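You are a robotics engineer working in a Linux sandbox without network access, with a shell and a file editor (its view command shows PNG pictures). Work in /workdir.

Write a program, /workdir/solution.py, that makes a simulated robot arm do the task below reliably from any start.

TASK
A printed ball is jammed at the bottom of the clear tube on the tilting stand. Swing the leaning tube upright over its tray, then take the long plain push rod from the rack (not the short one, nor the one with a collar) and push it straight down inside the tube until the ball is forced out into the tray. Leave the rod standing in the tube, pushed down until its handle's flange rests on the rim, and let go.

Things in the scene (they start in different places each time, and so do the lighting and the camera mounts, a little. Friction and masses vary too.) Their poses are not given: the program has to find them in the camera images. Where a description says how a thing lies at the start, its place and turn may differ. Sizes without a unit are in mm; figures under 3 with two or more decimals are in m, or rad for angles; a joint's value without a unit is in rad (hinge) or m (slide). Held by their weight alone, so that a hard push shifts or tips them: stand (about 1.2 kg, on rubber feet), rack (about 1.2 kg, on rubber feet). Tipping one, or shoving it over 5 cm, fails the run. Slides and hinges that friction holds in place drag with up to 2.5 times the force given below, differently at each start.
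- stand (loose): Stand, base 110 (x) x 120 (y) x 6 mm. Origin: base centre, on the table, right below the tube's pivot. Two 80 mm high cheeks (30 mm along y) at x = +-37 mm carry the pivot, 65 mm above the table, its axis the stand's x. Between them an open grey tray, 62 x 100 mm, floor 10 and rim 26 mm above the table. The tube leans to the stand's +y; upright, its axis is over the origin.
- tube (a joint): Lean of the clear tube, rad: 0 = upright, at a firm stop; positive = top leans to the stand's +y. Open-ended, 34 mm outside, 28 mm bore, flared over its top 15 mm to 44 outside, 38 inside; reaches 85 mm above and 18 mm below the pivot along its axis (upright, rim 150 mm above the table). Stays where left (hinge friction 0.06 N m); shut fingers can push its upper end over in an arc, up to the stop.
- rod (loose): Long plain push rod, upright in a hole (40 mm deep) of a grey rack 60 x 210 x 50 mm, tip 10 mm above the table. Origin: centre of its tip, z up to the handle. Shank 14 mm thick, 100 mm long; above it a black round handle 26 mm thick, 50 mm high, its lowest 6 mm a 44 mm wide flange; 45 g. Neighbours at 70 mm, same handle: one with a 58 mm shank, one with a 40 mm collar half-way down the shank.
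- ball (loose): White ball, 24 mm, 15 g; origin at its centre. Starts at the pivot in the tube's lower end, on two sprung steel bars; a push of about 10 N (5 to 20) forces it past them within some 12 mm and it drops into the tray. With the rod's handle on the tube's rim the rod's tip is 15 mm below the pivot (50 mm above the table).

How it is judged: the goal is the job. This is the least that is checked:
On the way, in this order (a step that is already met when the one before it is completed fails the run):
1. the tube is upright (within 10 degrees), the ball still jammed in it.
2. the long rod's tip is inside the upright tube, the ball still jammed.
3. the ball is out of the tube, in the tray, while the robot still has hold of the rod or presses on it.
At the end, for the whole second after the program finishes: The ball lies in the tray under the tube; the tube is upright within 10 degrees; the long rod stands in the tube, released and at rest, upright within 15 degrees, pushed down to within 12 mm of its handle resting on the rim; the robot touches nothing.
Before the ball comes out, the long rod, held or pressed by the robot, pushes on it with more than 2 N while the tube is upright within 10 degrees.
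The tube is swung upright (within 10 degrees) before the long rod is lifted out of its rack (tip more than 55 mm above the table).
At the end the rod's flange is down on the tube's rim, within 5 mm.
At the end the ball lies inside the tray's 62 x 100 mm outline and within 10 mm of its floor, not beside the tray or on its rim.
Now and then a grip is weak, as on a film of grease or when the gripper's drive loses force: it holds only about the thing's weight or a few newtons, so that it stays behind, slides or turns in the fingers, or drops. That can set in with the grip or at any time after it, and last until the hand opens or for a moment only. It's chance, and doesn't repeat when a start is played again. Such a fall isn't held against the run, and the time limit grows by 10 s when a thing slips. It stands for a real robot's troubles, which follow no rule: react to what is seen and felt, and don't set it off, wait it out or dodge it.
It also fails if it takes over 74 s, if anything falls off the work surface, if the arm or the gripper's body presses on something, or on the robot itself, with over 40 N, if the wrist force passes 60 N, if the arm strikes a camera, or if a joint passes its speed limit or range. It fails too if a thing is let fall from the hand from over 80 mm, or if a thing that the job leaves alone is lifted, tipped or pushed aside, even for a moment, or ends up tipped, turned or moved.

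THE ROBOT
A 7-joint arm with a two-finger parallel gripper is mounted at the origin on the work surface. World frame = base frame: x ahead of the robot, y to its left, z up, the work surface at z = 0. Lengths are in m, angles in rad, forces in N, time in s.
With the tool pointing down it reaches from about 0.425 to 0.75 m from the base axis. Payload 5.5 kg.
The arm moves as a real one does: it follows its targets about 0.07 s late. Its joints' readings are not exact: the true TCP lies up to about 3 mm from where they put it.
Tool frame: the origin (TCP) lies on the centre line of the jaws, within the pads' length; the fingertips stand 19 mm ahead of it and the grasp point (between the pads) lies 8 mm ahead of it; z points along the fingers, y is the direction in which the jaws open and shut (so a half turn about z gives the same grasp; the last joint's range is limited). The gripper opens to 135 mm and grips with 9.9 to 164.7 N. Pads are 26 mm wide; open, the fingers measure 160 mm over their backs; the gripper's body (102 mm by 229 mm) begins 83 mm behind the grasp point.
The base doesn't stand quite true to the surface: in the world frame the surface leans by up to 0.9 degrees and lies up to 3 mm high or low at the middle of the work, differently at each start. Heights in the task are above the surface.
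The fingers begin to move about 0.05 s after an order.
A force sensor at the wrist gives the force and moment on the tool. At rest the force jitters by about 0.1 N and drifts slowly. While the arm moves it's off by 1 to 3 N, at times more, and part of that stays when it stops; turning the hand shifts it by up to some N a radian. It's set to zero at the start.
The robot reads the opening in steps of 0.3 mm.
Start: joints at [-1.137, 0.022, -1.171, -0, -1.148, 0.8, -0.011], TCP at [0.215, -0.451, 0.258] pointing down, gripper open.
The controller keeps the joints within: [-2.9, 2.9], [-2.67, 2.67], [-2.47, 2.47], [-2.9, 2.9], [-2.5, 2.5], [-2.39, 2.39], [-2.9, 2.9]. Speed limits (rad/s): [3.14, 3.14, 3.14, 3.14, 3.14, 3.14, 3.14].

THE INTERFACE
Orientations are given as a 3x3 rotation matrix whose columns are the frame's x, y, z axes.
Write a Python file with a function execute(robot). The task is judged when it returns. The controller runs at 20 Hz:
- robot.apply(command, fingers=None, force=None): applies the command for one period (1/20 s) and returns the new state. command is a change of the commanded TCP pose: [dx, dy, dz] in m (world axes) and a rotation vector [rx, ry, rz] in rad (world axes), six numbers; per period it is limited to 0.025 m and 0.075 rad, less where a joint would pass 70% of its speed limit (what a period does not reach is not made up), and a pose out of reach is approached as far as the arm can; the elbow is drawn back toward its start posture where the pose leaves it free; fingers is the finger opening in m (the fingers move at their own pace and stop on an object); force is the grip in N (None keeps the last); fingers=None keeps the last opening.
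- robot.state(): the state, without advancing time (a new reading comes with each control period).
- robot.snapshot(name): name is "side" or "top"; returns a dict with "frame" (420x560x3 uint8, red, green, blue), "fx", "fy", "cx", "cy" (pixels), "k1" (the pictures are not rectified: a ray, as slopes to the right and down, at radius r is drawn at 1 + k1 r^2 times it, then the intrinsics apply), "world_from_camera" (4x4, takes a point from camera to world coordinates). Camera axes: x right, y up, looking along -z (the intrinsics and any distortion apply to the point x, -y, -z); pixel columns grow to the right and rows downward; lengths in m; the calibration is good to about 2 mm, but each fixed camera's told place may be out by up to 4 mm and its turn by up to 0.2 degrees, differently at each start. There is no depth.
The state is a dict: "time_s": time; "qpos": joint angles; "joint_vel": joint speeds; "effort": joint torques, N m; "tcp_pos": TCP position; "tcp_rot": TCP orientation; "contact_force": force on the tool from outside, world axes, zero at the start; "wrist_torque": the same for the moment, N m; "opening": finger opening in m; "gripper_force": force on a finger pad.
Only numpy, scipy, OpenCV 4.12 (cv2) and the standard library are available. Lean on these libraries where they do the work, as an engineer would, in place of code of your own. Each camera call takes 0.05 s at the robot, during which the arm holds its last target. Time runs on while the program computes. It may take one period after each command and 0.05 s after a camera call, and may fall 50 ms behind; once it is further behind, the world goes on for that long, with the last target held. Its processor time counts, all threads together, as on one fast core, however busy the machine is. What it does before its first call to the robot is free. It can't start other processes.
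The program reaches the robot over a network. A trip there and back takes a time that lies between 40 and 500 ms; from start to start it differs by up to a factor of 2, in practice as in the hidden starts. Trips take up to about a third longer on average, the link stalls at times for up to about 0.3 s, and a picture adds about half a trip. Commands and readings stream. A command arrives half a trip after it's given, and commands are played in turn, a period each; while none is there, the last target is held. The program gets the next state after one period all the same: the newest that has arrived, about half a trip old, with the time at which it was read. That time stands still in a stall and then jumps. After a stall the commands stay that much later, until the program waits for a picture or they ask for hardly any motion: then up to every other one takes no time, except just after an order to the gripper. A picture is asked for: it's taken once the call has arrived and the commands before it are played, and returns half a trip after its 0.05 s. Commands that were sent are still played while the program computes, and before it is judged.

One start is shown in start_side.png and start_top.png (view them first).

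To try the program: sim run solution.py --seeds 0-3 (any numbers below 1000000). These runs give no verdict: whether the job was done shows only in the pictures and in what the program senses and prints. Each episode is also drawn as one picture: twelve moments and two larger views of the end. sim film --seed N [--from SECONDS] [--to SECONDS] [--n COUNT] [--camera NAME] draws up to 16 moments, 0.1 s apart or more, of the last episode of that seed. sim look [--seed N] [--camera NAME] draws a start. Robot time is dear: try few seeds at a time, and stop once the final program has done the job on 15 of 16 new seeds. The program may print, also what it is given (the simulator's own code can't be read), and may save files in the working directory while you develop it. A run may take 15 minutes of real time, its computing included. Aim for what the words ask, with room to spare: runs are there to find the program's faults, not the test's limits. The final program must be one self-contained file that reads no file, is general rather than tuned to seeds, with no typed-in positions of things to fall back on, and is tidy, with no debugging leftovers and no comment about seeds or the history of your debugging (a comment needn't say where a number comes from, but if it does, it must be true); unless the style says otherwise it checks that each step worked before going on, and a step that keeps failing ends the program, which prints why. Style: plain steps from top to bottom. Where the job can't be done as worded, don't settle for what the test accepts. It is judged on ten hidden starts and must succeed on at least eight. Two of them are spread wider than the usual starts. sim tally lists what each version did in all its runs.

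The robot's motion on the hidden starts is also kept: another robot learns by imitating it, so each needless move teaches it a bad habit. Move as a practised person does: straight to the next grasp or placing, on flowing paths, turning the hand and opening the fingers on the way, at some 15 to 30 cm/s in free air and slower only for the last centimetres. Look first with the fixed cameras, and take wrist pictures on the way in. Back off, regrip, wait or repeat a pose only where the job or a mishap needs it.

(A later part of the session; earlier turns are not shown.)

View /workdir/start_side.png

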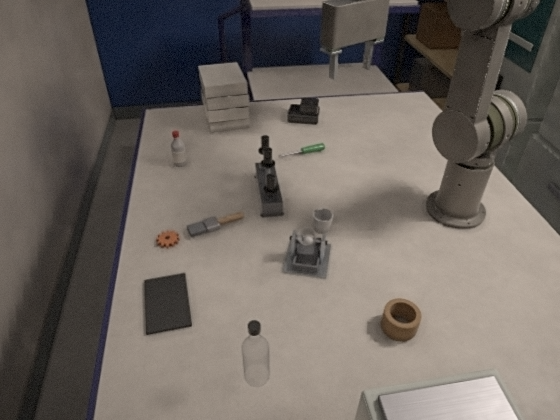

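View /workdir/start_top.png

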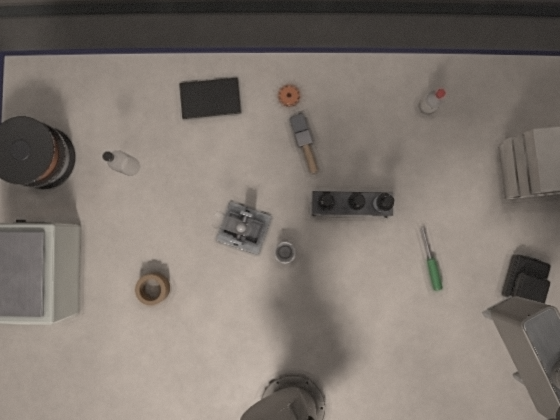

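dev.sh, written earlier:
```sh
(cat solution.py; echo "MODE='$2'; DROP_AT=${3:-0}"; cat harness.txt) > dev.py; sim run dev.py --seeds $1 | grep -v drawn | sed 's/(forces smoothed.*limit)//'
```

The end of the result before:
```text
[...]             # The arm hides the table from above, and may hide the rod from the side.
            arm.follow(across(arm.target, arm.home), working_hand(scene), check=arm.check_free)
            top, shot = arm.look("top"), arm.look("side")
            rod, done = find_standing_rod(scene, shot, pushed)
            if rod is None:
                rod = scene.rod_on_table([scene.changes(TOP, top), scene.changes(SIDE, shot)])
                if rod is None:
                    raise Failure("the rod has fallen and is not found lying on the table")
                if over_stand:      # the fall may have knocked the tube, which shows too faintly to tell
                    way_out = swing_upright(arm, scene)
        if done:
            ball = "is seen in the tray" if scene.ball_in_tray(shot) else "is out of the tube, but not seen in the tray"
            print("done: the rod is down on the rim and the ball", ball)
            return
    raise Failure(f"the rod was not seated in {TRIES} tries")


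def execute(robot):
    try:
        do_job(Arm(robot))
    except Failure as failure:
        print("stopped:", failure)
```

```bash
cd /workdir && cat -n solution.py | sed -n 1,440p
```

```bash
cd /workdir && cat -n solution.py | sed -n 440,860p
```

```bash
cd /workdir && cat t16.py; echo ------; cat t11.py; echo -----; cat cam.py; echo ----; cat dev.sh; echo; cat harness.txt; ls -la /tmp/R*.pkl
```

```text
     1	"""Swing the tube upright, fetch the long plain rod and push the jammed ball out into the tray."""
     2	import itertools
     3	from collections import namedtuple
     4	
     5	import cv2
     6	import numpy as np
     7	from scipy import interpolate, ndimage, optimize
     8	from scipy.spatial.transform import Rotation
     9	
    10	cv2.setNumThreads(1)
    11	
    12	MM = 1e-3
    13	PERIOD = 0.05
    14	UP = np.array([0.0, 0.0, 1.0])
    15	
    16	PIVOT = 65 * MM         # pivot above the table
    17	TUBE_TOP = 85 * MM      # rim above the pivot
    18	RIM_RADIUS = 22 * MM
    19	RIM = PIVOT + TUBE_TOP
    20	ON_BALL = 77 * MM       # height of the rod's tip on the jammed ball
    21	SEATED = 50 * MM        # ... and with the flange on the rim
    22	GRASP = 127 * MM        # grasp point above the rod's tip
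    23	CARRY = 190 * MM        # height at which fingertips or the rod's tip clear the rods and the tube
    24	
    25	FINGERTIP = 19 * MM     # fingertips ahead of the TCP
    26	PADS = 8 * MM           # grasp point ahead of the TCP
    27	FINGER_BACK = 9 * MM    # from the TCP to the back of a shut finger, near its tip
    28	SENSOR = 0.24           # wrist sensor above the fingertips
    29	WRIST = 0.4             # the arm's last bend behind the TCP
    30	AJAR = 52 * MM
    31	GRIP = 24.0
    32	FAST = 0.28             # speed in free air
    33	TRIES = 4
    34	
    35	Rod = namedtuple("Rod", "tip axis")
    36	
    37	
    38	class Failure(Exception):
    39	    """A step did not work and cannot be put right."""
    40	
    41	
    42	class Slip(Exception):
    43	    """The rod is not in the hand as it should be."""
    44	
    45	
    46	class WeakGrip(Exception):
    47	    """The grip has lost its force while the rod can still be left where it was."""
    48	
    49	
    50	def unit(v):
    51	    return v / np.linalg.norm(v, axis=-1, keepdims=True)
    52	
    53	
    54	def turn_z(angle):
    55	    c, s = np.cos(angle), np.sin(angle)
    56	    return np.array([[c, -s, 0], [s, c, 0], [0, 0, 1]])
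    57	
    58	
    59	def at_height(point, z):
    60	    return np.array([point[0], point[1], z])
    61	
    62	
    63	def grid(radius, step):
    64	    ticks = np.arange(-radius, radius + step / 2, step)
    65	    return np.stack(np.meshgrid(ticks, ticks), -1).reshape(-1, 2)
    66	
    67	
    68	# ---------------------------------------------------------------- shapes, in mm in a thing's own frame
    69	
    70	BLACK, PLAIN, WHITE = -1, 0, 1      # darker than its surroundings, either, or brighter
    71	SKIN = 0.4      # keeps a solid from hiding its own edges
    72	
    73	
    74	def line(a, b):
    75	    return np.linspace(a, b, max(2, int(np.linalg.norm(b - a) / 4)) + 1)
    76	
    77	
    78	def circle(centre, axis, radius, pieces):
    79	    u = unit(np.cross(axis, np.eye(3)[np.argmin(abs(axis))]))
    80	    v = np.cross(axis, u)
    81	    count = max(2, int(1.6 * radius / pieces)) + 1
    82	    arcs = [np.linspace(k, k + 1, count)[:, None] * 2 * np.pi / pieces for k in range(pieces)]
    83	    return [centre + radius * (u * np.cos(a) + v * np.sin(a)) for a in arcs]
    84	
    85	
    86	def round_crossing(start, ray, radius):
    87	    """Where along each ray it enters and leaves the given distance from the origin."""
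    88	    a, b, c = (ray * ray).sum(1), (start * ray).sum(1), (start * start).sum(1) - (radius - 2 * SKIN) ** 2
    89	    root = np.sqrt(np.maximum(b * b - a * c, 0))
    90	    return (-b - root) / a, (-b + root) / a
    91	
    92	
    93	class Box:
    94	    tone = PLAIN
    95	
    96	    def __init__(self, x, y, z):
    97	        self.low, self.high = np.sort([x, y, z]).T.astype(float)
    98	
    99	    def crossing(self, start, ray):
   100	        """Where along each ray it enters and leaves the solid (slightly shrunk)."""
   101	        a, b = (self.low + SKIN - start) / ray, (self.high - SKIN - start) / ray
   102	        return np.minimum(a, b).max(1), np.maximum(a, b).min(1)
   103	
   104	    def edges(self, eye):
   105	        corners = np.array(list(itertools.product(*zip(self.low, self.high))))
   106	        return [line(a, b) for a, b in itertools.combinations(corners, 2) if (a != b).sum() == 1]
   107	
   108	
   109	class Cylinder:
   110	    def __init__(self, a, b, width, tone=PLAIN):
   111	        self.a, self.b, self.radius = np.array(a, float), np.array(b, float), width / 2
   112	        self.axis, self.length = unit(self.b - self.a), np.linalg.norm(self.b - self.a)
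   113	        self.centre, self.tone = (self.a + self.b) / 2, tone
   114	
   115	    def crossing(self, start, ray):
   116	        height, climb = (start - self.a) @ self.axis, ray @ self.axis
   117	        a, b = (SKIN - height) / climb, (self.length - SKIN - height) / climb
   118	        enter, leave = round_crossing(start - self.a - np.outer(height, self.axis),
   119	                                      ray - np.outer(climb, self.axis), self.radius)
   120	        return np.maximum(enter, np.minimum(a, b)), np.minimum(leave, np.maximum(a, b))
   121	
   122	    def edges(self, eye):
   123	        side = self.radius * unit(np.cross(self.axis, eye - self.a))
   124	        return ([line(self.a + side, self.b + side), line(self.a - side, self.b - side)]
   125	                + circle(self.a, self.axis, self.radius, 4) + circle(self.b, self.axis, self.radius, 4))
   126	
   127	
   128	class Sphere:
   129	    tone = WHITE
   130	
   131	    def __init__(self, centre, width):
   132	        self.centre, self.radius = np.array(centre, float), width / 2
   133	
   134	    def crossing(self, start, ray):
   135	        return round_crossing(start - self.centre, ray, self.radius)
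   136	
   137	    def edges(self, eye):
   138	        return circle(self.centre, unit(eye - self.centre), self.radius, 1)
   139	
   140	
   141	def in_sight(points, eye, solids):
   142	    """Which of the points no solid hides from the eye."""
   143	    crossings = [solid.crossing(points, eye - points) for solid in solids]
   144	    return ~np.any([leave > np.maximum(enter, 0) for enter, leave in crossings], 0)
   145	
   146	
   147	def winding(solid, curve, eye):
   148	    """+1 or -1 for the way an edge runs round the solid's silhouette; 0 for an edge that lies inside it."""
   149	    points = (curve[1:] + curve[:-1]) / 2
   150	    normals = unit(np.cross(np.diff(curve, axis=0), eye - points))
   151	    sign = np.sign(np.sum(normals * (points - solid.centre)))
   152	    enter, leave = solid.crossing(points + 2 * sign * normals, eye - points)
   153	    return 0 if np.mean(leave > enter) > 0.5 else sign
   154	
   155	
   156	def rod_shape(tip, axis=UP, shank=100):
   157	    def at(height):
   158	        return np.add(tip, height * axis)
   159	    return [Cylinder(at(0), at(shank), 14), Cylinder(at(shank), at(shank + 6), 44, BLACK),
   160	            Cylinder(at(shank + 6), at(shank + 50), 26)]
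   161	
   162	
   163	def rack_shape(short_slot):
   164	    rods = [rod_shape((0, y, 10), shank=58 if y == short_slot else 100) for y in SLOTS]
   165	    return RACK_BLOCK + sum(rods, [])
   166	
   167	
   168	SLOTS = (-70, 0, 70)
   169	RACK_BLOCK = [Box((-30, 30), (-105, 105), (0, 50))]
   170	STAND_SHAPE = [Box((-55, 55), (-60, 60), (0, 6)),                                                # base
   171	               Box((-31, 31), (-50, 50), (6, 26)), Box((-28.5, 28.5), (-47.5, 47.5), (25, 26)),  # tray, its opening
   172	               *(Box((34 * s, 40 * s), (-15, 15), (6, 80)) for s in (1, -1)),                    # cheeks
   173	               *(Cylinder((40 * s, 0, 65), (45 * s, 0, 65), 10, BLACK) for s in (1, -1)),        # pivot nuts
   174	               Sphere((0, 0, 65), 24)]
   175	LYING_TIP = np.array([0, -125, 7])      # a fallen rod rests on its tip and its flange; origin under the handle
   176	LYING_AXIS = unit(np.array([0, 100, 15]))
   177	HAND_POINTS = MM * np.array([*itertools.product((-13, 13), range(-39, 40, 13), range(-75, 20, 15)),
   178	                             *itertools.product(range(-51, 52, 17), range(-115, 116, 23), (-75, -110, -150))])
   179	
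   180	
   181	# ---------------------------------------------------------------- seeing
   182	
   183	TOP, SIDE = 0, 1
   184	
   185	
   186	class View:
   187	    """One picture as log brightness, with its camera model. Given an earlier view, it keeps only new edges."""
   188	
   189	    def __init__(self, shot, before=None):
   190	        self.shot = shot
   191	        self.axes, self.eye = shot["world_from_camera"][:3, :3], shot["world_from_camera"][:3, 3]
   192	        grey = cv2.cvtColor(shot["frame"].astype(np.float32), cv2.COLOR_RGB2GRAY)
   193	        self.shade = np.log(cv2.GaussianBlur(grey, (0, 0), 0.6) + 12)
   194	        dx, dy = (cv2.Scharr(self.shade, cv2.CV_32F, *order) / 32 for order in ((1, 0), (0, 1)))
   195	        self.slope = np.dstack([dx, dy]) / np.sqrt(np.hypot(dx, dy) + 0.03)[..., None]
   196	        if before:
   197	            change, size = (np.hypot(*s.T).T for s in (self.slope - before.slope, self.slope))
   198	            self.slope *= np.minimum(1, change / (size + 1e-3))[..., None]
   199	
   200	    def project(self, points):
   201	        shot, q = self.shot, (points - self.eye) @ self.axes
   202	        x, y = -q[..., 0] / q[..., 2], q[..., 1] / q[..., 2]
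   203	        k = 1 + shot["k1"] * (x * x + y * y)
   204	        return np.stack([shot["cx"] + shot["fx"] * k * x, shot["cy"] + shot["fy"] * k * y], -1)
   205	
   206	
   207	def sample(image, pixels):
   208	    return cv2.remap(image, pixels.astype(np.float32), None, cv2.INTER_LINEAR, borderMode=cv2.BORDER_REPLICATE)
   209	
   210	
   211	class Placing:
   212	    """Where a thing stands, and the pixel shift left over in each view (the cameras' own errors)."""
   213	
   214	    def __init__(self, origin, yaw, shifts=((0, 0), (0, 0))):
   215	        self.origin, self.yaw, self.shifts = np.array(origin, float), yaw, np.array(shifts, float)
   216	        self.axes = turn_z(yaw)
   217	
   218	    def world(self, points):
   219	        return self.origin + np.multiply(points, MM) @ self.axes.T
   220	
   221	    def local(self, point):
   222	        return (point - self.origin) @ self.axes / MM
   223	
   224	    def shades(self, views, k, points):
   225	        return sample(views[k].shade, views[k].project(self.world(points))[None] + self.shifts[k])[0]
   226	
   227	
   228	class Outline:
   229	    """The edges of some solids that one camera can see."""
   230	
   231	    def __init__(self, view, solids, placing):
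   232	        eye = placing.local(view.eye)
   233	        curves, signs = [], []
   234	        for solid in solids:
   235	            for curve in solid.edges(eye):
   236	                curves.append(curve)
   237	                signs.append(solid.tone and solid.tone * winding(solid, curve, eye))
   238	        starts, ends = np.vstack([c[:-1] for c in curves]), np.vstack([c[1:] for c in curves])
   239	        edge = np.repeat(np.arange(len(curves)), [len(c) - 1 for c in curves])
   240	        seen = in_sight((starts + ends) / 2, eye, solids)
   241	        self.view, self.starts, self.ends = view, starts[seen], ends[seen]
   242	        self.members = (edge[seen, None] == np.unique(edge[seen])).astype(float)
   243	        self.signs = np.array(signs)[np.unique(edge[seen])]
   244	
   245	    def scores(self, placing, shifts):
   246	        """The summed contrast across the edges, for each pixel shift. Black and white parts count double."""
   247	        a, b = (self.view.project(placing.world(p)) for p in (self.starts, self.ends))
   248	        slope = sample(self.view.slope, (a + b) / 2 + shifts[:, None])
   249	        across = slope[..., 0] * (b - a)[:, 1] - slope[..., 1] * (b - a)[:, 0]
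   250	        contrast = across @ self.members
   251	        return np.where(self.signs, 2 * self.signs * contrast, abs(contrast)).sum(1)
   252	
   253	
   254	def align(views, solids, guess, turns, radii, step):
   255	    """Search turns and pixel shifts around a guess; returns the best score and placing."""
   256	    outlines = [Outline(view, solids, guess) for view in views]
   257	    tried = []
   258	    for turn in turns:
   259	        turned = Placing(guess.origin, guess.yaw + turn)
   260	        shifts = [shift + grid(radius, step) for shift, radius in zip(guess.shifts, radii)]
   261	        scores = [outline.scores(turned, s) for outline, s in zip(outlines, shifts)]
   262	        best = [s[score.argmax()] for s, score in zip(shifts, scores)]
   263	        tried.append((sum(score.max() for score in scores), Placing(guess.origin, turned.yaw, best)))
   264	    return max(tried, key=lambda t: t[0])
   265	
   266	
   267	def refine(views, solids, guess):
   268	    """Align finely, then move the thing to where both views and the table's height agree best."""
   269	    _, fit = align(views, solids, guess, np.linspace(-0.08, 0.08, 17), (1, 1), 0.5)
   270	    score, fit = align(views, solids, fit, [0], (0.5, 0.5), 0.1)
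   271	
   272	    def pixels(origin):
   273	        return np.array([view.project(origin + PIVOT * UP) for view in views])
   274	    seen = pixels(fit.origin) + fit.shifts
   275	    origin = optimize.least_squares(lambda p: np.append((pixels(p) - seen) / 1.2, p[2] / (2.5 * MM)),
   276	                                    fit.origin, x_scale=MM).x
   277	    return score, Placing(origin, fit.yaw, seen - pixels(origin))
   278	
   279	
   280	CELL = 4 * MM
   281	PLAN = np.dstack(np.meshgrid(np.arange(0.25, 0.85, CELL), np.arange(-0.5, 0.5, CELL), [0.0]))
   282	
   283	
   284	def plan_view(view, height):
   285	    """The picture as a map of the work area at the given height."""
   286	    return sample(view.shade, view.project(PLAN + height * UP))
   287	
   288	
   289	def patch(cells, yaw=0.0):
   290	    """Coordinates (mm) of a square piece of the map, in a frame turned by yaw."""
   291	    points = grid(cells, 1) * CELL / MM @ turn_z(yaw)[:2, :2]
   292	    return points.T.reshape(2, 2 * cells + 1, 2 * cells + 1)
   293	
   294	
   295	def peaks(score, count):
   296	    cells = np.argwhere(score == ndimage.maximum_filter(score, 9))
   297	    return sorted(map(tuple, cells), key=lambda cell: -score[cell])[:count]
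   298	
   299	
   300	def find_stand(views):
   301	    """Try the stand's shape around the spots that look most like a white ball on a dark ground."""
   302	    plan = plan_view(views[TOP], PIVOT)
   303	    x, y = patch(7)
   304	    sector = np.floor(np.arctan2(y, x) * 3 / np.pi) % 6
   305	    ring = [(np.hypot(x, y) > 15) & (np.hypot(x, y) < 28) & (sector == k) for k in range(6)]
   306	    ball = cv2.blur(plan, (3, 3)) - np.max([cv2.filter2D(plan, -1, r / r.sum()) for r in ring], 0)
   307	    tried = [align(views, STAND_SHAPE, Placing(PLAN[cell], yaw), np.linspace(-0.35, 0.35, 8), (2, 6), 1)
   308	             for cell in peaks(ball, 3) for yaw in np.arange(-3, 4, 2) * np.pi / 8]
   309	    score, stand = refine(views, STAND_SHAPE, max(tried, key=lambda t: t[0])[1])
   310	    if score < 130:
   311	        raise Failure("the stand is not to be seen")
   312	    return stand
   313	
   314	
   315	def tube_evidence(views, k, stand, lean, table):
   316	    """The clear tube shows as a dark outline on the table and, from the side, as a haze on the stand."""
   317	    pivot, axis = PIVOT / MM * UP, np.array([0, np.sin(lean), np.cos(lean)])
   318	    sight = unit(stand.local(views[k].eye) - pivot)
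   319	    side = unit(np.cross(axis, sight))
   320	    along = np.arange(14, 85, 2.0)[:, None]
   321	    radius = np.interp(along, [70, 85], [17, 22])
   322	    angle = np.linspace(0, np.pi, 22)[:, None]
   323	    far = -np.sign(axis @ sight) * unit(sight - (axis @ sight) * axis)
   324	    border = pivot + np.vstack([along * axis + radius * side, along * axis - radius * side,
   325	                                85 * axis + 22 * (side * np.cos(angle) + far * np.sin(angle))])
   326	    beyond = unit(axis - (axis @ sight) * sight)
   327	    outward = np.vstack([np.tile(side, (len(along), 1)), np.tile(-side, (len(along), 1)),
   328	                         unit(side * np.cos(angle) * abs(axis @ sight) + beyond * np.sin(angle))])
   329	    inside, wall, outside = (stand.shades(views, k, border + d * outward) for d in (-6, -1.2, 3.5))
   330	    dark = np.clip((table - outside - 0.15) / 0.3, 0, 1)
   331	    haze = np.clip((inside + wall) / 2 - outside, -0.12, 0.12) @ dark
   332	    ridge = np.clip(np.minimum(inside, outside) - wall + 0.008, -0.015, 0.04) @ (1 - dark)
   333	    return 4 * ridge + (haze if k == SIDE else 0)
   334	
   335	
   336	def find_leaning_side(views, stand, rack):
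   337	    """+1 or -1: the stand looks the same turned half round. In doubt, the side with more room is tried first."""
   338	    around = np.insert(grid(120, 15), 2, 0, axis=1)
   339	    tables = [np.percentile(stand.shades(views, k, around), 65) for k in (TOP, SIDE)]
   340	
   341	    def evidence(side):
   342	        best = max(sum(tube_evidence(views, k, stand, side * lean, tables[k]) for k in (TOP, SIDE))
   343	                   for lean in np.arange(0.45, 0.95, 0.04))
   344	        return best + (2.5 if side * stand.local(rack.origin)[1] < 0 else 0)
   345	    return max((1, -1), key=evidence)
   346	
   347	
   348	def find_rack(views):
   349	    """Find the row of three dark handles, fit the rack, and tell the short rod by its height."""
   350	    plan = plan_view(views[TOP], 75 * MM)
   351	    yaws = np.arange(24) * np.pi / 24
   352	    rows = []
   353	    for yaw in yaws:
   354	        x, y = patch(26, yaw)
   355	        handle = np.hypot(x, y) < 18
   356	        flanks = [(abs(x - side) < 8) & (abs(y) < 30) for side in (-46, 46)]
   357	        spot = np.min([cv2.filter2D(plan, -1, f / f.sum() - handle / handle.sum()) for f in flanks], 0)
   358	        pitch = turn_z(yaw)[1::-1, 1] * MM / CELL
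   359	        rows.append(np.min([ndimage.shift(spot, slot * pitch, order=0) for slot in SLOTS], 0))
   360	    rows = np.array(rows)
   361	    guesses = [Placing(PLAN[cell], yaws[rows[:, cell[0], cell[1]].argmax()]) for cell in peaks(rows.max(0), 3)]
   362	    tried = [align(views, rack_shape(None), guess, np.linspace(-0.18, 0.18, 7), (16, 16), 2) for guess in guesses]
   363	    _, guess = refine(views, rack_shape(None), max(tried, key=lambda t: t[0])[1])
   364	    fits = {short: align(views, rack_shape(short), guess, [-0.04, 0, 0.04], (6, 6), 1) for short in SLOTS}
   365	    short = max(SLOTS, key=lambda slot: fits[slot][0])
   366	    score, rack = refine(views, rack_shape(short), fits[short][1])
   367	    if score < 220:
   368	        raise Failure("the rack is not to be seen")
   369	    return rack, short
   370	
   371	
   372	def collar_evidence(views, rack, short, slot):
   373	    """How far a collar on this rod shows, as a bright disc with a bright-to-dark rim; negative if it is missing."""
   374	    solids, centre = rack_shape(short), np.array([0, slot, 63])
   375	    flat = np.insert(grid(28, 2), 2, 0, axis=1)
   376	    radius = np.linalg.norm(flat, axis=1)
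   377	    disc = centre + flat[(radius > 11) & (radius < 19)]
   378	    ground = centre + flat[(radius > 23) & (radius < 28)] - 12 * UP
   379	    spokes = np.array([turn_z(angle)[:, 0] for angle in np.arange(48) * np.pi / 24])
   380	    inner, outer = centre + 17.5 * spokes - UP, centre + 24 * spokes - 5 * UP
   381	    evidence = 0.0
   382	    for k, view in enumerate(views):
   383	        eye = rack.local(view.eye)
   384	        rim = rack.shades(views, k, inner) - rack.shades(views, k, outer)
   385	        rim = rim[in_sight(inner, eye, solids) & in_sight(outer, eye, solids)]
   386	        evidence += 2 * np.clip(rim - 0.04, -0.1, 0.2).sum() / (len(rim) + 8)
   387	        bright, dull = (rack.shades(views, k, p)[in_sight(p, eye, solids)] for p in (disc, ground))
   388	        if len(dull):
   389	            evidence += (bright - np.median(dull) - 0.02).sum() / (len(bright) + 20)
   390	    return evidence
   391	
   392	
   393	def find_long_slot(views, rack, short):
   394	    return min((s for s in SLOTS if s != short), key=lambda s: collar_evidence(views, rack, short, s))
   395	
   396	
   397	def fit_standing_rod(side, stand, tip, rises, right, handle_hidden=False):
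   398	    """Fit a roughly upright rod near the given tip in the side view; returns the score and the rod.
   399	
   400	    One view gives no depth, so the rod is only moved and tilted upward and along the given line.
   401	    """
   402	    picture_right = unit(np.cross(tip - side.eye, UP))
   403	    right = right if abs(right @ picture_right) > 0.5 else picture_right
   404	    flange = Placing(tip + 100 * MM * UP, 0.0)
   405	    moves = np.array(list(itertools.product(np.arange(-18, 19, 1.5), np.arange(*rises, 2)))) * MM @ [right, UP]
   406	    shifts = side.project(flange.origin + moves) - side.project(flange.origin) + stand.shifts[SIDE]
   407	    likely = 1 - 0.006 * np.linalg.norm(moves, axis=1) / MM
   408	    tried = []
   409	    for tilt in (0, *np.outer([0.025, 0.05, 0.08, 0.12, 0.16, 0.2, 0.25], [1, -1]).ravel()):
   410	        axis = UP * np.cos(tilt) + right * np.sin(tilt)
   411	        shape = rod_shape(-100 * axis, axis)[:2 if handle_hidden else 3]
   412	        scores = Outline(side, shape, flange).scores(flange, shifts) * likely * (1 - 0.4 * abs(tilt))
   413	        tried.append((scores.max(), Rod(flange.origin + moves[scores.argmax()] - 100 * MM * axis, axis)))
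   414	    return max(tried, key=lambda t: t[0])
   415	
   416	
   417	def handle_shades(side, stand, rod):
   418	    """Log brightness over the handle of a standing rod."""
   419	    right = unit(np.cross(rod.tip - side.eye, UP))
   420	    points = np.array(list(itertools.product(range(106, 146, 4), (-7, 0, 7)))) * MM @ [rod.axis, right]
   421	    return sample(side.shade, side.project(rod.tip + points)[None] + stand.shifts[SIDE])
   422	
   423	
   424	class Scene:
   425	    """What the first two pictures show, and what has changed since. Rods are given in the cameras' coordinates."""
   426	
   427	    def __init__(self, views):
   428	        self.views = views
   429	        self.stand = find_stand(views)
   430	        self.rack, short = find_rack(views)
   431	        self.slot = find_long_slot(views, self.rack, short)
   432	        self.racked_rod = Rod(self.rack.world((0, self.slot, 10)), UP)
   433	        self.leaning_side = find_leaning_side(views, self.stand, self.rack)
   434	        self.offset = np.zeros(3)   # a place as the arm feels it, less the same place as the cameras see it
   435	
   436	    @property
   437	    def outward(self):
   438	        """The direction in which the tube leans."""
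   439	        return self.stand.axes[:, 1] * self.leaning_side
   440
```

```text
   440	
   441	    def on_tube_axis(self, height):
   442	        return self.stand.origin + self.offset + height * UP
   443	
   444	    def changes(self, k, shot):
   445	        return View(shot, self.views[k])
   446	
   447	    def has_room(self, tcp, rot):
   448	        """Whether the hand keeps clear of the rack with its rods, the stand and the tube."""
   449	        points = tcp + rot.apply(HAND_POINTS)
   450	        blocks = ((self.rack, (36, 111, 58)), (self.rack, (30, 100, 168)),
   451	                  (self.stand, (59, 64, 30)), (self.stand, (50, 25, 88)), (self.stand, (30, 30, 155)))
   452	        return not any((abs(thing.local(points)) < size).all(1).any() for thing, size in blocks)
   453	
   454	    def rod_in_rack(self, shot):
   455	        """The long rod, if its handle's edges look as they did at the start."""
   456	        side = View(shot)
   457	        outline = Outline(side, rod_shape((0, self.slot, 10))[1:], self.rack)
   458	        pixels = side.project(self.rack.world(outline.starts))[None] + self.rack.shifts[SIDE]
   459	        then, now = (sample(view.slope, pixels).ravel() for view in (self.views[SIDE], side))
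   460	        return self.racked_rod if unit(then) @ unit(now) > 0.8 else None
   461	
   462	    def rod_in_tube(self, shot):
   463	        """The rod, if its outline is found standing in the tube and its handle is dark."""
   464	        side, stand = self.changes(SIDE, shot), self.stand
   465	        score, rod = fit_standing_rod(side, stand, stand.origin + SEATED * UP, (-10, 40), stand.axes[:, 0])
   466	        black = np.median(handle_shades(self.views[SIDE], self.rack, self.racked_rod))
   467	        table = np.median(stand.shades(self.views, SIDE, np.insert(grid(150, 15), 2, 0, axis=1)))
   468	        paleness = (np.percentile(handle_shades(side, stand, rod), 80) - black) / (table - black)
   469	        return rod if score > 25 and paleness < 0.42 else None
   470	
   471	    def rod_on_table(self, views):
   472	        """The rod, if it is found lying at one of the spots that have turned dark."""
   473	        darker = plan_view(self.views[TOP], 25 * MM) - plan_view(views[TOP], 25 * MM)
   474	        spots = cv2.GaussianBlur(darker, (0, 0), 3) - cv2.GaussianBlur(darker, (0, 0), 9)
   475	        shape = rod_shape(LYING_TIP, LYING_AXIS)
   476	        tried = [align(views, shape, Placing(PLAN[cell], yaw), np.linspace(-0.35, 0.35, 8), (8, 8), 1)
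   477	                 for cell in peaks(spots, 3) for yaw in np.arange(8) * np.pi / 4]
   478	        score, lying = refine(views, shape, max(tried, key=lambda t: t[0])[1])
   479	        if score < 70 or abs(lying.shifts - self.stand.shifts).max() > 4:
   480	            return None
   481	        return Rod(lying.world(LYING_TIP), lying.axes @ LYING_AXIS)
   482	
   483	    def ball_in_tray(self, shot):
   484	        """Whether the ball's outline has appeared on the tray's floor. In shadow it may not show."""
   485	        side, stand = self.changes(SIDE, shot), self.stand
   486	        floor = np.array(list(itertools.product(range(-18, 19), range(-38, 39, 2), [22])))
   487	        shifts = side.project(stand.world(floor)) - side.project(stand.world((0, 0, 22))) + stand.shifts[SIDE]
   488	        return Outline(side, [Sphere((0, 0, 22), 24)], stand).scores(stand, shifts).max() > 9.5
   489	
   490	
   491	# ---------------------------------------------------------------- moving
   492	
   493	def rounded(points, radii):
   494	    """A dense path through the points, its corners rounded; also the leg each of its points lies on."""
   495	    path, legs = [points[:1]], [[0]]
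   496	    t = np.linspace(0, 1, 41)[1:, None]
   497	    for k, (before, corner, after) in enumerate(zip(points, points[1:], [*points[2:], None])):
   498	        here = path[-1][-1]
   499	        if after is None:
   500	            pieces = [(here + t * (corner - here), k)]
   501	        else:
   502	            a, b = (corner + (p - corner) * min(share, radii[k] / max(np.linalg.norm(p - corner), 1e-9))
   503	                    for p, share in ((here, 1.0), (after, 0.7)))
   504	            bend = (1 - t) ** 2 * a + 2 * t * (1 - t) * corner + t ** 2 * b
   505	            pieces = [(here + t * (a - here), k), (bend[:20], k), (bend[20:], k + 1)]
   506	        path += [piece for piece, _ in pieces]
   507	        legs += [[leg] * len(piece) for piece, leg in pieces]
   508	    path, legs = np.vstack(path), np.concatenate(legs)
   509	    keep = np.append(True, np.linalg.norm(np.diff(path, axis=0), axis=1) > 1e-7)
   510	    return path[keep], legs[keep]
   511	
   512	
   513	def timetable(path, limits, end_speed, accel=0.7):
   514	    """Distance, speed and time at each point of the path, within the speed limits and the acceleration."""
   515	    steps = np.linalg.norm(np.diff(path, axis=0), axis=1)
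   516	    bend = np.linalg.norm(np.diff(unit(np.diff(path, axis=0)), axis=0), axis=1) * 2 / (steps[1:] + steps[:-1])
   517	    speed = np.minimum(limits, np.concatenate([[0], np.sqrt(accel / (bend + 1e-6)), [end_speed]]))
   518	    for k in range(len(steps)):
   519	        speed[k + 1] = min(speed[k + 1], np.sqrt(speed[k] ** 2 + 2 * accel * steps[k]))
   520	    for k in reversed(range(len(steps))):
   521	        speed[k] = min(speed[k], np.sqrt(speed[k + 1] ** 2 + 2 * accel * steps[k]))
   522	    return np.append(0, np.cumsum(steps)), speed, np.append(0, np.cumsum(2 * steps / (speed[1:] + speed[:-1])))
   523	
   524	
   525	def across(a, b, radius=0.05):
   526	    """Legs of a free move from a to b, bent outward where the straight line passes too near the base."""
   527	    middle = (a + b) / 2
   528	    near, least = np.hypot(*middle[:2]), min(np.hypot(*a[:2]), np.hypot(*b[:2]), 0.47)
   529	    bend = [(at_height(middle * (2 * least / near - 1), middle[2]), FAST, 1.0)] if near < least - 0.01 else []
   530	    return bend + [(b, FAST, radius)]
   531	
   532	
   533	class Arm:
   534	    """Keeps track of the commanded pose and streams smooth paths."""
   535	
   536	    def __init__(self, robot):
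   537	        self.robot = robot
   538	        self.history = [robot.state()]
   539	        self.target = self.pos.copy()
   540	        self.rot = Rotation.from_matrix(self.state["tcp_rot"])
   541	        self.home = self.target
   542	
   543	    @property
   544	    def state(self):
   545	        return self.history[-1]
   546	
   547	    @property
   548	    def pos(self):
   549	        return self.state["tcp_pos"]
   550	
   551	    def usual(self, key, when=lambda state: True):
   552	        """The median of a reading over the last second or so."""
   553	        return np.median([state[key] for state in self.history if when(state)][-24:], axis=0)
   554	
   555	    def look(self, name):
   556	        """A picture. The arm is at rest by then, so any motion it could not make is written off."""
   557	        shot = self.robot.snapshot(name)
   558	        self.history.append(self.robot.state())
   559	        rot = Rotation.from_matrix(self.state["tcp_rot"])
   560	        if np.linalg.norm(self.pos - self.target) > 8 * MM or (rot * self.rot.inv()).magnitude() > 0.03:
   561	            self.target, self.rot = self.pos.copy(), rot
   562	        return shot
   563	
   564	    def step(self, target=None, rot=None, fingers=None):
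   565	        target = self.target if target is None else target
   566	        rot = self.rot if rot is None else rot
   567	        command = np.append(target - self.target, (rot * self.rot.inv()).as_rotvec())
   568	        self.history.append(self.robot.apply(command, fingers, GRIP))
   569	        self.target, self.rot = target, rot
   570	
   571	    def follow(self, legs, rot=None, turn_on=None, fingers=None, fingers_from=0, end_speed=0.0, check=None):
   572	        """Follow legs (end point, speed, corner radius). The hand turns to rot along the legs numbered in turn_on."""
   573	        ends, speeds, radii = zip(*legs)
   574	        path, leg = rounded(np.array([self.target, *ends]), radii)
   575	        limits, turning, first = np.array(speeds)[leg], np.isin(leg, leg if turn_on is None else turn_on), self.rot
   576	        turn = np.zeros(3) if rot is None else (rot * first.inv()).as_rotvec()
   577	        length = np.linalg.norm(np.diff(path[turning], axis=0), axis=1).sum()
   578	        limits[turning] = np.minimum(limits[turning], length / (1.3 * np.linalg.norm(turn) + 1e-9))
   579	        distance, speed, times = timetable(path, limits, end_speed)
   580	        progress = interpolate.CubicHermiteSpline(times, distance, speed)
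   581	        for t in np.linspace(0, times[-1], int(np.ceil(times[-1] / PERIOD)) + 1)[1:]:
   582	            share = (1 - np.cos(np.interp(t, times[turning][[0, -1]], [0, np.pi]))) / 2
   583	            self.step(np.array([np.interp(progress(t), distance, c) for c in path.T]),
   584	                      Rotation.from_rotvec(share * turn) * first,
   585	                      fingers if np.interp(t, times, leg) >= fingers_from else None)
   586	            if check:
   587	                check()
   588	
   589	    def advance(self, direction, speed):
   590	        """One period of a guarded move. It slows down as the readings fall behind, to limit the overshoot."""
   591	        behind = max((self.target - self.pos) @ unit(direction) / speed, 0.18)
   592	        self.step(self.target + direction * speed * PERIOD * max((0.18 / behind) ** 2, 0.3))
   593	
   594	    def set_fingers(self, opening, done):
   595	        for _ in range(int(1.5 / PERIOD)):
   596	            self.step(fingers=opening)
   597	            if done():
   598	                return
   599	
   600	    def fingers_stopped(self):
   601	        """Whether the closing fingers have come up against something, or shut."""
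   602	        now, earlier = self.state, self.history[-3]
   603	        still = now["time_s"] > earlier["time_s"] + 0.07 and abs(now["opening"] - earlier["opening"]) < 0.5 * MM
   604	        return now["gripper_force"] > 0.8 * GRIP or (still and now["opening"] < 33 * MM)
   605	
   606	    def check_free(self):
   607	        if min(np.linalg.norm(state["contact_force"]) for state in self.history[-2:]) > 18:
   608	            raise Failure("the hand ran into something")
   609	
   610	    def check_held(self):
   611	        if not 20 * MM < self.state["opening"] < 32 * MM:
   612	            raise Slip("the rod is not between the fingers")
   613	
   614	
   615	# ---------------------------------------------------------------- the steps
   616	
   617	def hand_frame(jaws, ahead, place):
   618	    """The hand's orientation, of the two that give this grasp the one that keeps the last joint near mid-range."""
   619	    jaws = jaws if np.cross(jaws, ahead) @ at_height(place, 0) <= 0 else -jaws
   620	    return Rotation.from_matrix(np.column_stack([np.cross(jaws, ahead), jaws, ahead]))
   621	
   622	
   623	def working_hand(scene):
   624	    """Pointing down, with the jaws opening along the tube's lean."""
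   625	    return hand_frame(scene.outward, -UP, scene.stand.origin + scene.rack.origin)
   626	
   627	
   628	def wrist_reach(tcp, rot):
   629	    return np.hypot(*(tcp - WRIST * rot.apply(UP))[:2])
   630	
   631	
   632	def back_off(arm, scene):
   633	    """Legs that take the fingers off the rim and up over the tube."""
   634	    free = arm.target + 12 * MM * scene.outward + 3 * MM * UP
   635	    return [(free, 0.1, 0.008), (at_height(free, CARRY + FINGERTIP), 0.2, 0.03)]
   636	
   637	
   638	def swing(arm, scene, way_out):
   639	    """Push the rim over with the back of a shut finger. Returns whether the stop was felt."""
   640	    stand, outward = scene.stand, scene.outward
   641	
   642	    def behind_rim(lean, gap=0.0):
   643	        # The finger rises a little faster than the rim, so that friction helps instead of jamming.
   644	        y = TUBE_TOP * np.sin(lean) + RIM_RADIUS * np.cos(lean) + FINGER_BACK + gap
   645	        z = PIVOT + TUBE_TOP * np.cos(lean) - RIM_RADIUS * np.sin(lean) - (11.5 + 10 * min(lean, 0.5)) * MM
   646	        return stand.origin + y * outward + (z + FINGERTIP) * UP
   647	
   648	    def short_of_stop(tcp):
   649	        return (tcp - stand.origin) @ outward - RIM_RADIUS - FINGER_BACK
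   650	
   651	    start = behind_rim(0.85, 13 * MM)
   652	    over = at_height(start, CARRY + FINGERTIP)
   653	    approach = way_out + across(way_out[-1][0] if way_out else arm.target, over, 0.06)
   654	    arc = [(behind_rim(lean), 0.07, 0.01) for lean in np.linspace(0.75, 0.1, 8)]
   655	    arm.follow(approach + [(start, 0.18, 0.01)] + arc, working_hand(scene), range(len(approach)), fingers=0.0,
   656	               end_speed=0.012, check=arm.check_free)
   657	
   658	    # The moment about the pivot, as a level push on the rim: the hinge takes up to 1.8 N of it, the stop more.
   659	    # The wrist's moment gives the level force with less noise than its force does.
   660	    idle_moment, idle_force = (arm.usual(key, lambda state: state["tcp_pos"][2] > RIM + 0.03)
   661	                               for key in ("wrist_torque", "contact_force"))
   662	    while short_of_stop(arm.target) > -14 * MM:
   663	        arm.advance(0.25 * UP - outward, 0.012)
   664	        level = (arm.state["wrist_torque"] - idle_moment) @ np.cross(outward, UP) / SENSOR
   665	        push = level - (arm.state["contact_force"] - idle_force)[2] * RIM_RADIUS / TUBE_TOP
   666	        if push > 2.8 and short_of_stop(arm.pos) < 8 * MM:
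   667	            scene.offset = short_of_stop(arm.pos) * outward
   668	            # The commands still on their way nudge the stand along.
   669	            stand.origin -= max((arm.pos - arm.target) @ outward - 0.5 * MM, 0) * outward
   670	            return True
   671	    return False
   672	
   673	
   674	def swing_upright(arm, scene):
   675	    """Swing the tube to its stop, from the other side if none is felt. Returns the legs that lead away."""
   676	    way_out = []
   677	    for _ in range(2):
   678	        stopped = swing(arm, scene, way_out)
   679	        way_out = back_off(arm, scene)
   680	        if stopped:
   681	            return way_out
   682	        scene.leaning_side *= -1
   683	    raise Failure("the tube's upright stop was not felt")
   684	
   685	
   686	def plan_grasp(scene, rod):
   687	    """TCP and orientation for gripping the handle: along a standing rod, slantwise on a lying one."""
   688	    tip = rod.tip + scene.offset
   689	    if rod.axis[2] > 0.7:
   690	        return tip + (GRASP + PADS) * rod.axis, Rotation.align_vectors([rod.axis], [UP])[0] * working_hand(scene)
   691	    along = unit(at_height(rod.axis, 0))
   692	    for slant in (0.6, 0.7, 0.5, 0.4):
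   693	        ahead = -UP * np.cos(slant) - along * np.sin(slant)
   694	        tcp = tip + (GRASP + 4 * MM) * rod.axis - PADS * ahead
   695	        rot = hand_frame(np.cross(UP, along), ahead, tcp)
   696	        if 0.25 < wrist_reach(tcp, rot) < 0.8 and scene.has_room(tcp, rot):
   697	            return tcp, rot
   698	    raise Failure("the fallen rod lies where the hand cannot take it")
   699	
   700	
   701	def reach_for_rod(arm, scene, rod, way_out):
   702	    """Bring the open fingers round the rod's handle. Returns the rod in the hand's frame."""
   703	    tcp, rot = plan_grasp(scene, rod)
   704	    over = at_height(tcp, max(CARRY + FINGERTIP + 10 * MM, tcp[2] + 55 * MM))
   705	    approach = way_out + across(way_out[-1][0] if way_out else arm.target, over, 0.03)
   706	    arm.follow(approach + [(tcp + 0.02 * UP, 0.15, 0), (tcp, 0.08, 0)], rot, range(len(approach)),
   707	               fingers=AJAR, fingers_from=len(way_out), check=arm.check_free)
   708	    return Rod(rot.inv().apply(rod.tip + scene.offset - tcp), rot.inv().apply(rod.axis))
   709	
   710	
   711	def upright(rot, held):
   712	    """The hand's orientation nearest to rot in which the held rod is upright."""
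   713	    return Rotation.align_vectors([UP], [rot.apply(held.axis)])[0] * rot
   714	
   715	
   716	def pushing_hand(arm, scene, held):
   717	    """The hand's orientation over the tube. A slanting hand is turned to where the arm has reach and room."""
   718	    nearest = upright(arm.rot, held)
   719	    if nearest.apply(UP)[2] < -0.95:
   720	        return nearest
   721	    for yaw in sorted(np.arange(-2.4, 2.5, 0.2), key=abs):
   722	        rot = Rotation.from_rotvec(yaw * UP) * nearest
   723	        tcp = scene.on_tube_axis(SEATED) - rot.apply(held.tip)
   724	        last_joint_free = unit(rot.as_matrix()[:2, 0]) @ unit(tcp[:2]) < 0.5
   725	        if 0.36 < wrist_reach(tcp, rot) < 0.72 and last_joint_free and scene.has_room(tcp, rot):
   726	            return rot
   727	    raise Failure("there is no room to stand the rod in the tube as it is held")
   728	
   729	
   730	def grip_and_carry(arm, scene, held):
   731	    """Grip the rod, draw it up and bring its tip over the tube's mouth."""
   732	    grasp, rot = arm.target, pushing_hand(arm, scene, held)
   733	    hover = scene.on_tube_axis(CARRY) - rot.apply(held.tip)
   734	    top = at_height(grasp, hover[2] + 5 * MM)
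   735	    legs = [(grasp + 0.04 * UP, 0.09, 0), (top, 0.22, 0.035)] + across(top, hover)
   736	
   737	    def check():
   738	        arm.check_held()
   739	        if arm.state["gripper_force"] < GRIP / 3 and arm.target[2] - grasp[2] < 32 * MM:
   740	            raise WeakGrip
   741	
   742	    for _ in range(TRIES):
   743	        arm.set_fingers(0.0, arm.fingers_stopped)
   744	        try:
   745	            arm.follow(legs, rot, range(2, len(legs)), check=check)
   746	            return
   747	        except WeakGrip:
   748	            print("the grip is weak: gripping again")
   749	            arm.set_fingers(AJAR, lambda: arm.state["opening"] > 34 * MM)
   750	            arm.follow([(grasp, 0.08, 0)], check=arm.check_free)
   751	    raise Failure("the fingers do not grip")
   752	
   753	
   754	def sight_rod(arm, scene, held):
   755	    """See how the rod hangs in the hand now; it may have slid or turned."""
   756	    arm.step()
   757	    side = scene.changes(SIDE, arm.look("side"))
   758	    arm.check_held()
   759	    expected = arm.target + arm.rot.apply(held.tip) - scene.offset
   760	    across_jaws = unit(np.cross(arm.rot.as_matrix()[:, 1], UP))
   761	    score, rod = fit_standing_rod(side, scene.stand, expected, (-38, 14), across_jaws, handle_hidden=True)
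   762	    if score < 22:
   763	        return held
   764	    axis = rod.axis if rod.axis[2] < np.cos(0.06) else UP     # a slighter tilt is within the picture's noise
   765	    tip = rod.tip + scene.offset + 50 * MM * (rod.axis - axis)
   766	    return Rod(arm.rot.inv().apply(tip - arm.target), arm.rot.inv().apply(axis))
   767	
   768	
   769	def push_ball_out(arm, scene, held):
   770	    """Lower the rod into the tube, force the ball out and go on until the flange meets the rim."""
   771	    rot = upright(arm.rot, held)
   772	    foot = scene.on_tube_axis(0) - rot.apply(held.tip)    # the TCP with the tip at the table's height
   773	
   774	    def check():
   775	        arm.check_held()
   776	        arm.check_free()
   777	    idle = arm.usual("contact_force")
   778	    mouth = np.clip(arm.target[2] - foot[2], RIM + 5 * MM, RIM + 12 * MM)
   779	    arm.follow([(foot + mouth * UP, 0.1, 0.008), (foot + (ON_BALL + 10 * MM) * UP, 0.11, 0)], rot, [0],
   780	               end_speed=0.03, check=check)
   781	
   782	    peak, gave_way = 0.0, False
   783	    while arm.target[2] - foot[2] > SEATED - 28 * MM:
   784	        arm.advance(-UP, 0.03 if arm.target[2] - foot[2] > SEATED + 8 * MM else 0.012)
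   785	        arm.check_held()
   786	        push = (arm.state["contact_force"] - idle)[2]
   787	        peak = max(peak, push)
   788	        gave_way |= peak > 4 and push < 0.35 * peak
   789	        # Until the ball has been felt to give way, only a force beyond the ball's can be the rim.
   790	        if push > (5 if gave_way and arm.pos[2] - foot[2] < SEATED + 10 * MM else 26):
   791	            return
   792	    raise Slip("the flange did not meet the rim")
   793	
   794	
   795	def let_go(arm):
   796	    """Open the fingers and lift the hand clear."""
   797	    arm.set_fingers(AJAR, lambda: arm.state["opening"] > 34 * MM)
   798	    arm.follow([(at_height(arm.target, max(arm.target[2] + 0.02, CARRY + 0.08)), 0.2, 0)], check=arm.check_free)
   799	
   800	
   801	def find_standing_rod(scene, shot, pushed):
   802	    """The rod in the rack or the tube (or None), and whether the job is done."""
   803	    rod = None if pushed else scene.rod_in_rack(shot)
   804	    if rod:
   805	        return rod, False
   806	    rod = scene.rod_in_tube(shot)
   807	    seated = rod is not None and rod.tip[2] - scene.stand.origin[2] < SEATED + 12 * MM
   808	    return rod, seated and (pushed or scene.ball_in_tray(shot))
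   809	
   810	
   811	def do_job(arm):
   812	    scene = Scene([View(arm.look("top")), View(arm.look("side"))])
   813	    way_out = swing_upright(arm, scene)
   814	    rod = scene.racked_rod
   815	    for _ in range(TRIES):
   816	        try:
   817	            held = reach_for_rod(arm, scene, rod, way_out)
   818	            grip_and_carry(arm, scene, held)
   819	            held = sight_rod(arm, scene, held)
   820	            push_ball_out(arm, scene, held)
   821	            pushed = True
   822	        except Slip as slip:
   823	            print("slip:", slip)
   824	            pushed = False
   825	        let_go(arm)
   826	
   827	        way_out = []
   828	        shot = arm.look("side")
   829	        rod, done = find_standing_rod(scene, shot, pushed)
   830	        if rod is None:
   831	            over_stand = np.hypot(*(arm.target - scene.stand.origin)[:2]) < 0.07
   832	            # The arm hides the table from above, and may hide the rod from the side.
   833	            arm.follow(across(arm.target, arm.home), working_hand(scene), check=arm.check_free)
   834	            top, shot = arm.look("top"), arm.look("side")
   835	            rod, done = find_standing_rod(scene, shot, pushed)
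   836	            if rod is None:
   837	                rod = scene.rod_on_table([scene.changes(TOP, top), scene.changes(SIDE, shot)])
   838	                if rod is None:
   839	                    raise Failure("the rod has fallen and is not found lying on the table")
   840	                if over_stand:      # the fall may have knocked the tube, which shows too faintly to tell
   841	                    way_out = swing_upright(arm, scene)
   842	        if done:
   843	            ball = "is seen in the tray" if scene.ball_in_tray(shot) else "is out of the tube, but not seen in the tray"
   844	            print("done: the rod is down on the rim and the ball", ball)
   845	            return
   846	    raise Failure(f"the rod was not seated in {TRIES} tries")
   847	
   848	
   849	def execute(robot):
   850	    try:
   851	        do_job(Arm(robot))
   852	    except Failure as failure:
   853	        print("stopped:", failure)
```

```text
from cam import *
from solution import *
r={}
for f in sorted(glob.glob('logs/*')+glob.glob('old/*')):
    L=pickle.load(open(f,'rb'));V=[View(s[2]) for s in L['shots'][:2]];st=find_stand(V)
    P=np.array([st.local(s[2]['tcp_pos']) for s in L['steps']]);T=np.array([s[2]['wrist_torque']@st.axes for s in L['steps']]);op=np.array([s[2]['opening'] for s in L['steps']])
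    m=(op<.002)&(P[:,2]<170)&(P[:,1]>0)&(T[:,0]/.24>3.0)&(P[:,1]<39)&(np.arange(len(P))<170)
    if m.any() and int(f[-13:-4])>215400000: r[tuple(st.origin.round(4))]=P[m.argmax(),1]
v=np.array(list(r.values()));print(np.sort(v).round(1),v.mean(),v.std())
o=[]
L=pickle.load(open('logs/217499393.pkl','rb'))
for V in [[View(s[2]) for s in L['shots'][:2]]]+[[View(D[k]['top']),View(D[k]['side'])] for k in(2,3,7,71,57)]:
    st=find_stand(V);row=[]
    for v,sh in zip(V,st.shifts):
        c=st.origin+.04*UP;im=crop(v.shot,c,42,5);z=v.project(c)-42
        for p in v.project(st.world(Outline(v,STAND_SHAPE,st).starts))+sh: cv2.circle(im,tuple(((p-z)*5).round().astype(int)),1,(0,0,255),-1)
        row.append(im)
    o.append(np.hstack(row))
cv2.imwrite('/tmp/a.png',np.vstack([np.hstack(o[i:i+2]) for i in(0,2,4)]))
------
from cam import *
from solution import *
import time
from multiprocessing import Pool
def f(d):
    V=[View(d['top']),View(d['side'])];t=time.time();s=Scene(V)
    return s.stand,s.rack,find_rack(V)[1],s.slot,time.time()-t,sorted(align(V,rack_shape(x),s.rack,[0],(1,1),.5)[0] for x in SLOTS)
R=Pool(4).map(f,D);pickle.dump(R,open('/tmp/R.pkl','wb'))
print(np.round([r[5][2] for r in R]),np.round([r[5][2]-r[5][1] for r in R]),np.mean([r[4] for r in R]))
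print(np.round([abs(r[0].shifts-r[1].shifts).max() for r in R],1))
-----
import pickle,glob,cv2,numpy as np
D=[pickle.load(open(f,'rb')) for f in sorted(glob.glob('data/*.pkl'))]
def proj(c,P):
    T=c['world_from_camera'];q=(np.asarray(P)-T[:3,3])@T[:3,:3]
    x=q[...,0]/-q[...,2];y=q[...,1]/q[...,2];s=1+c['k1']*(x*x+y*y)
    return np.stack([c['cx']+c['fx']*x*s,c['cy']+c['fy']*y*s],-1)
def back(c,uv,z):
    T=c['world_from_camera'];xd=np.array([(uv[0]-c['cx'])/c['fx'],(uv[1]-c['cy'])/c['fy']]);x=xd
    for _ in range(5):x=xd/(1+c['k1']*x@x) if 0 else xd/(1+c['k1']*(x@x))
    d=T[:3,:3]@[x[0],-x[1],-1];return T[:3,3]+d*(z-T[2,3])/d[2]
def crop(c,P,h,s,norm=True):
    u,v=proj(c,P);M=np.array([[s,0,-(u-h)*s],[0,s,-(v-h)*s]])
    im=cv2.warpAffine(c['frame'][...,::-1],M,(2*h*s,2*h*s),flags=cv2.INTER_CUBIC)
    if norm: im=np.clip(im*(235/np.percentile(im,99)),0,255).astype('u1')
    return im
----
(cat solution.py; echo "MODE='$2'; DROP_AT=${3:-0}"; cat harness.txt) > dev.py; sim run dev.py --seeds $1 | grep -v drawn | sed 's/(forces smoothed.*limit)//'



_execute = execute
def execute(robot):
    import pickle, time
    log = {'steps': [], 'shots': []}
    mode = globals().get('MODE', '')
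    f = dict(grip=None, phase=0, want=None, n=0)
    class R:
        def state(s): return robot.state()
        def snapshot(s, n):
            r = robot.snapshot(n); log['shots'].append((n, len(log['steps']), r)); return r
        def apply(s, c, fingers=None, force=None):
            if fingers is not None: f['want'] = fingers
            st = robot.state(); p = st['tcp_pos']
            if f['grip'] is None and st["gripper_force"] > 15 and st['opening'] > .02: f['grip'] = p.copy()
            if mode and f['grip'] is not None:
                d = p - f['grip']
                if f['phase'] == 0 and (mode in ('stay', 'slide') or mode == 'drop' and d[1] > DROP_AT or mode == 'tube' and d[1] > .15 and p[2] < .28):
                    f['phase'] = 1
                if f['phase'] == 1:
                    fingers = .031; f['n'] += 1
                    if d[2] > .03 if mode == 'stay' else d[2] > .003 if mode == 'slide' else f['n'] > 6:
                        f['phase'] = 2; fingers = f['want']
            if mode == 'loose' and f['grip'] is not None and f['want'] == 0 and (f.get('l') or (p[1]-f['grip'][1] > .15 and p[2] < .219)):
                f['l'] = 1; fingers = .0275
            r = robot.apply(c, fingers, force); log['steps'].append((np.array(c), fingers, r))
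            if f['phase'] in (1, 2):
                r = dict(r, opening=min(r['opening'], .026), gripper_force=r['gripper_force'] if mode == 'stay' else 24.)
                if f['phase'] == 2 and f['want']: f['phase'] = 3
            return r
    try:
        _execute(R())
    finally:
        n = 'logs/%d.pkl' % (time.time_ns() // 10**6 % 10**9)
        pickle.dump(log, open(n, 'wb')); print(n)
-rw-r--r-- 1 agent agent 44826 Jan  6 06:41 /tmp/R.pkl
-rw-r--r-- 1 agent agent 44826 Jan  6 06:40 /tmp/R0.pkl
```

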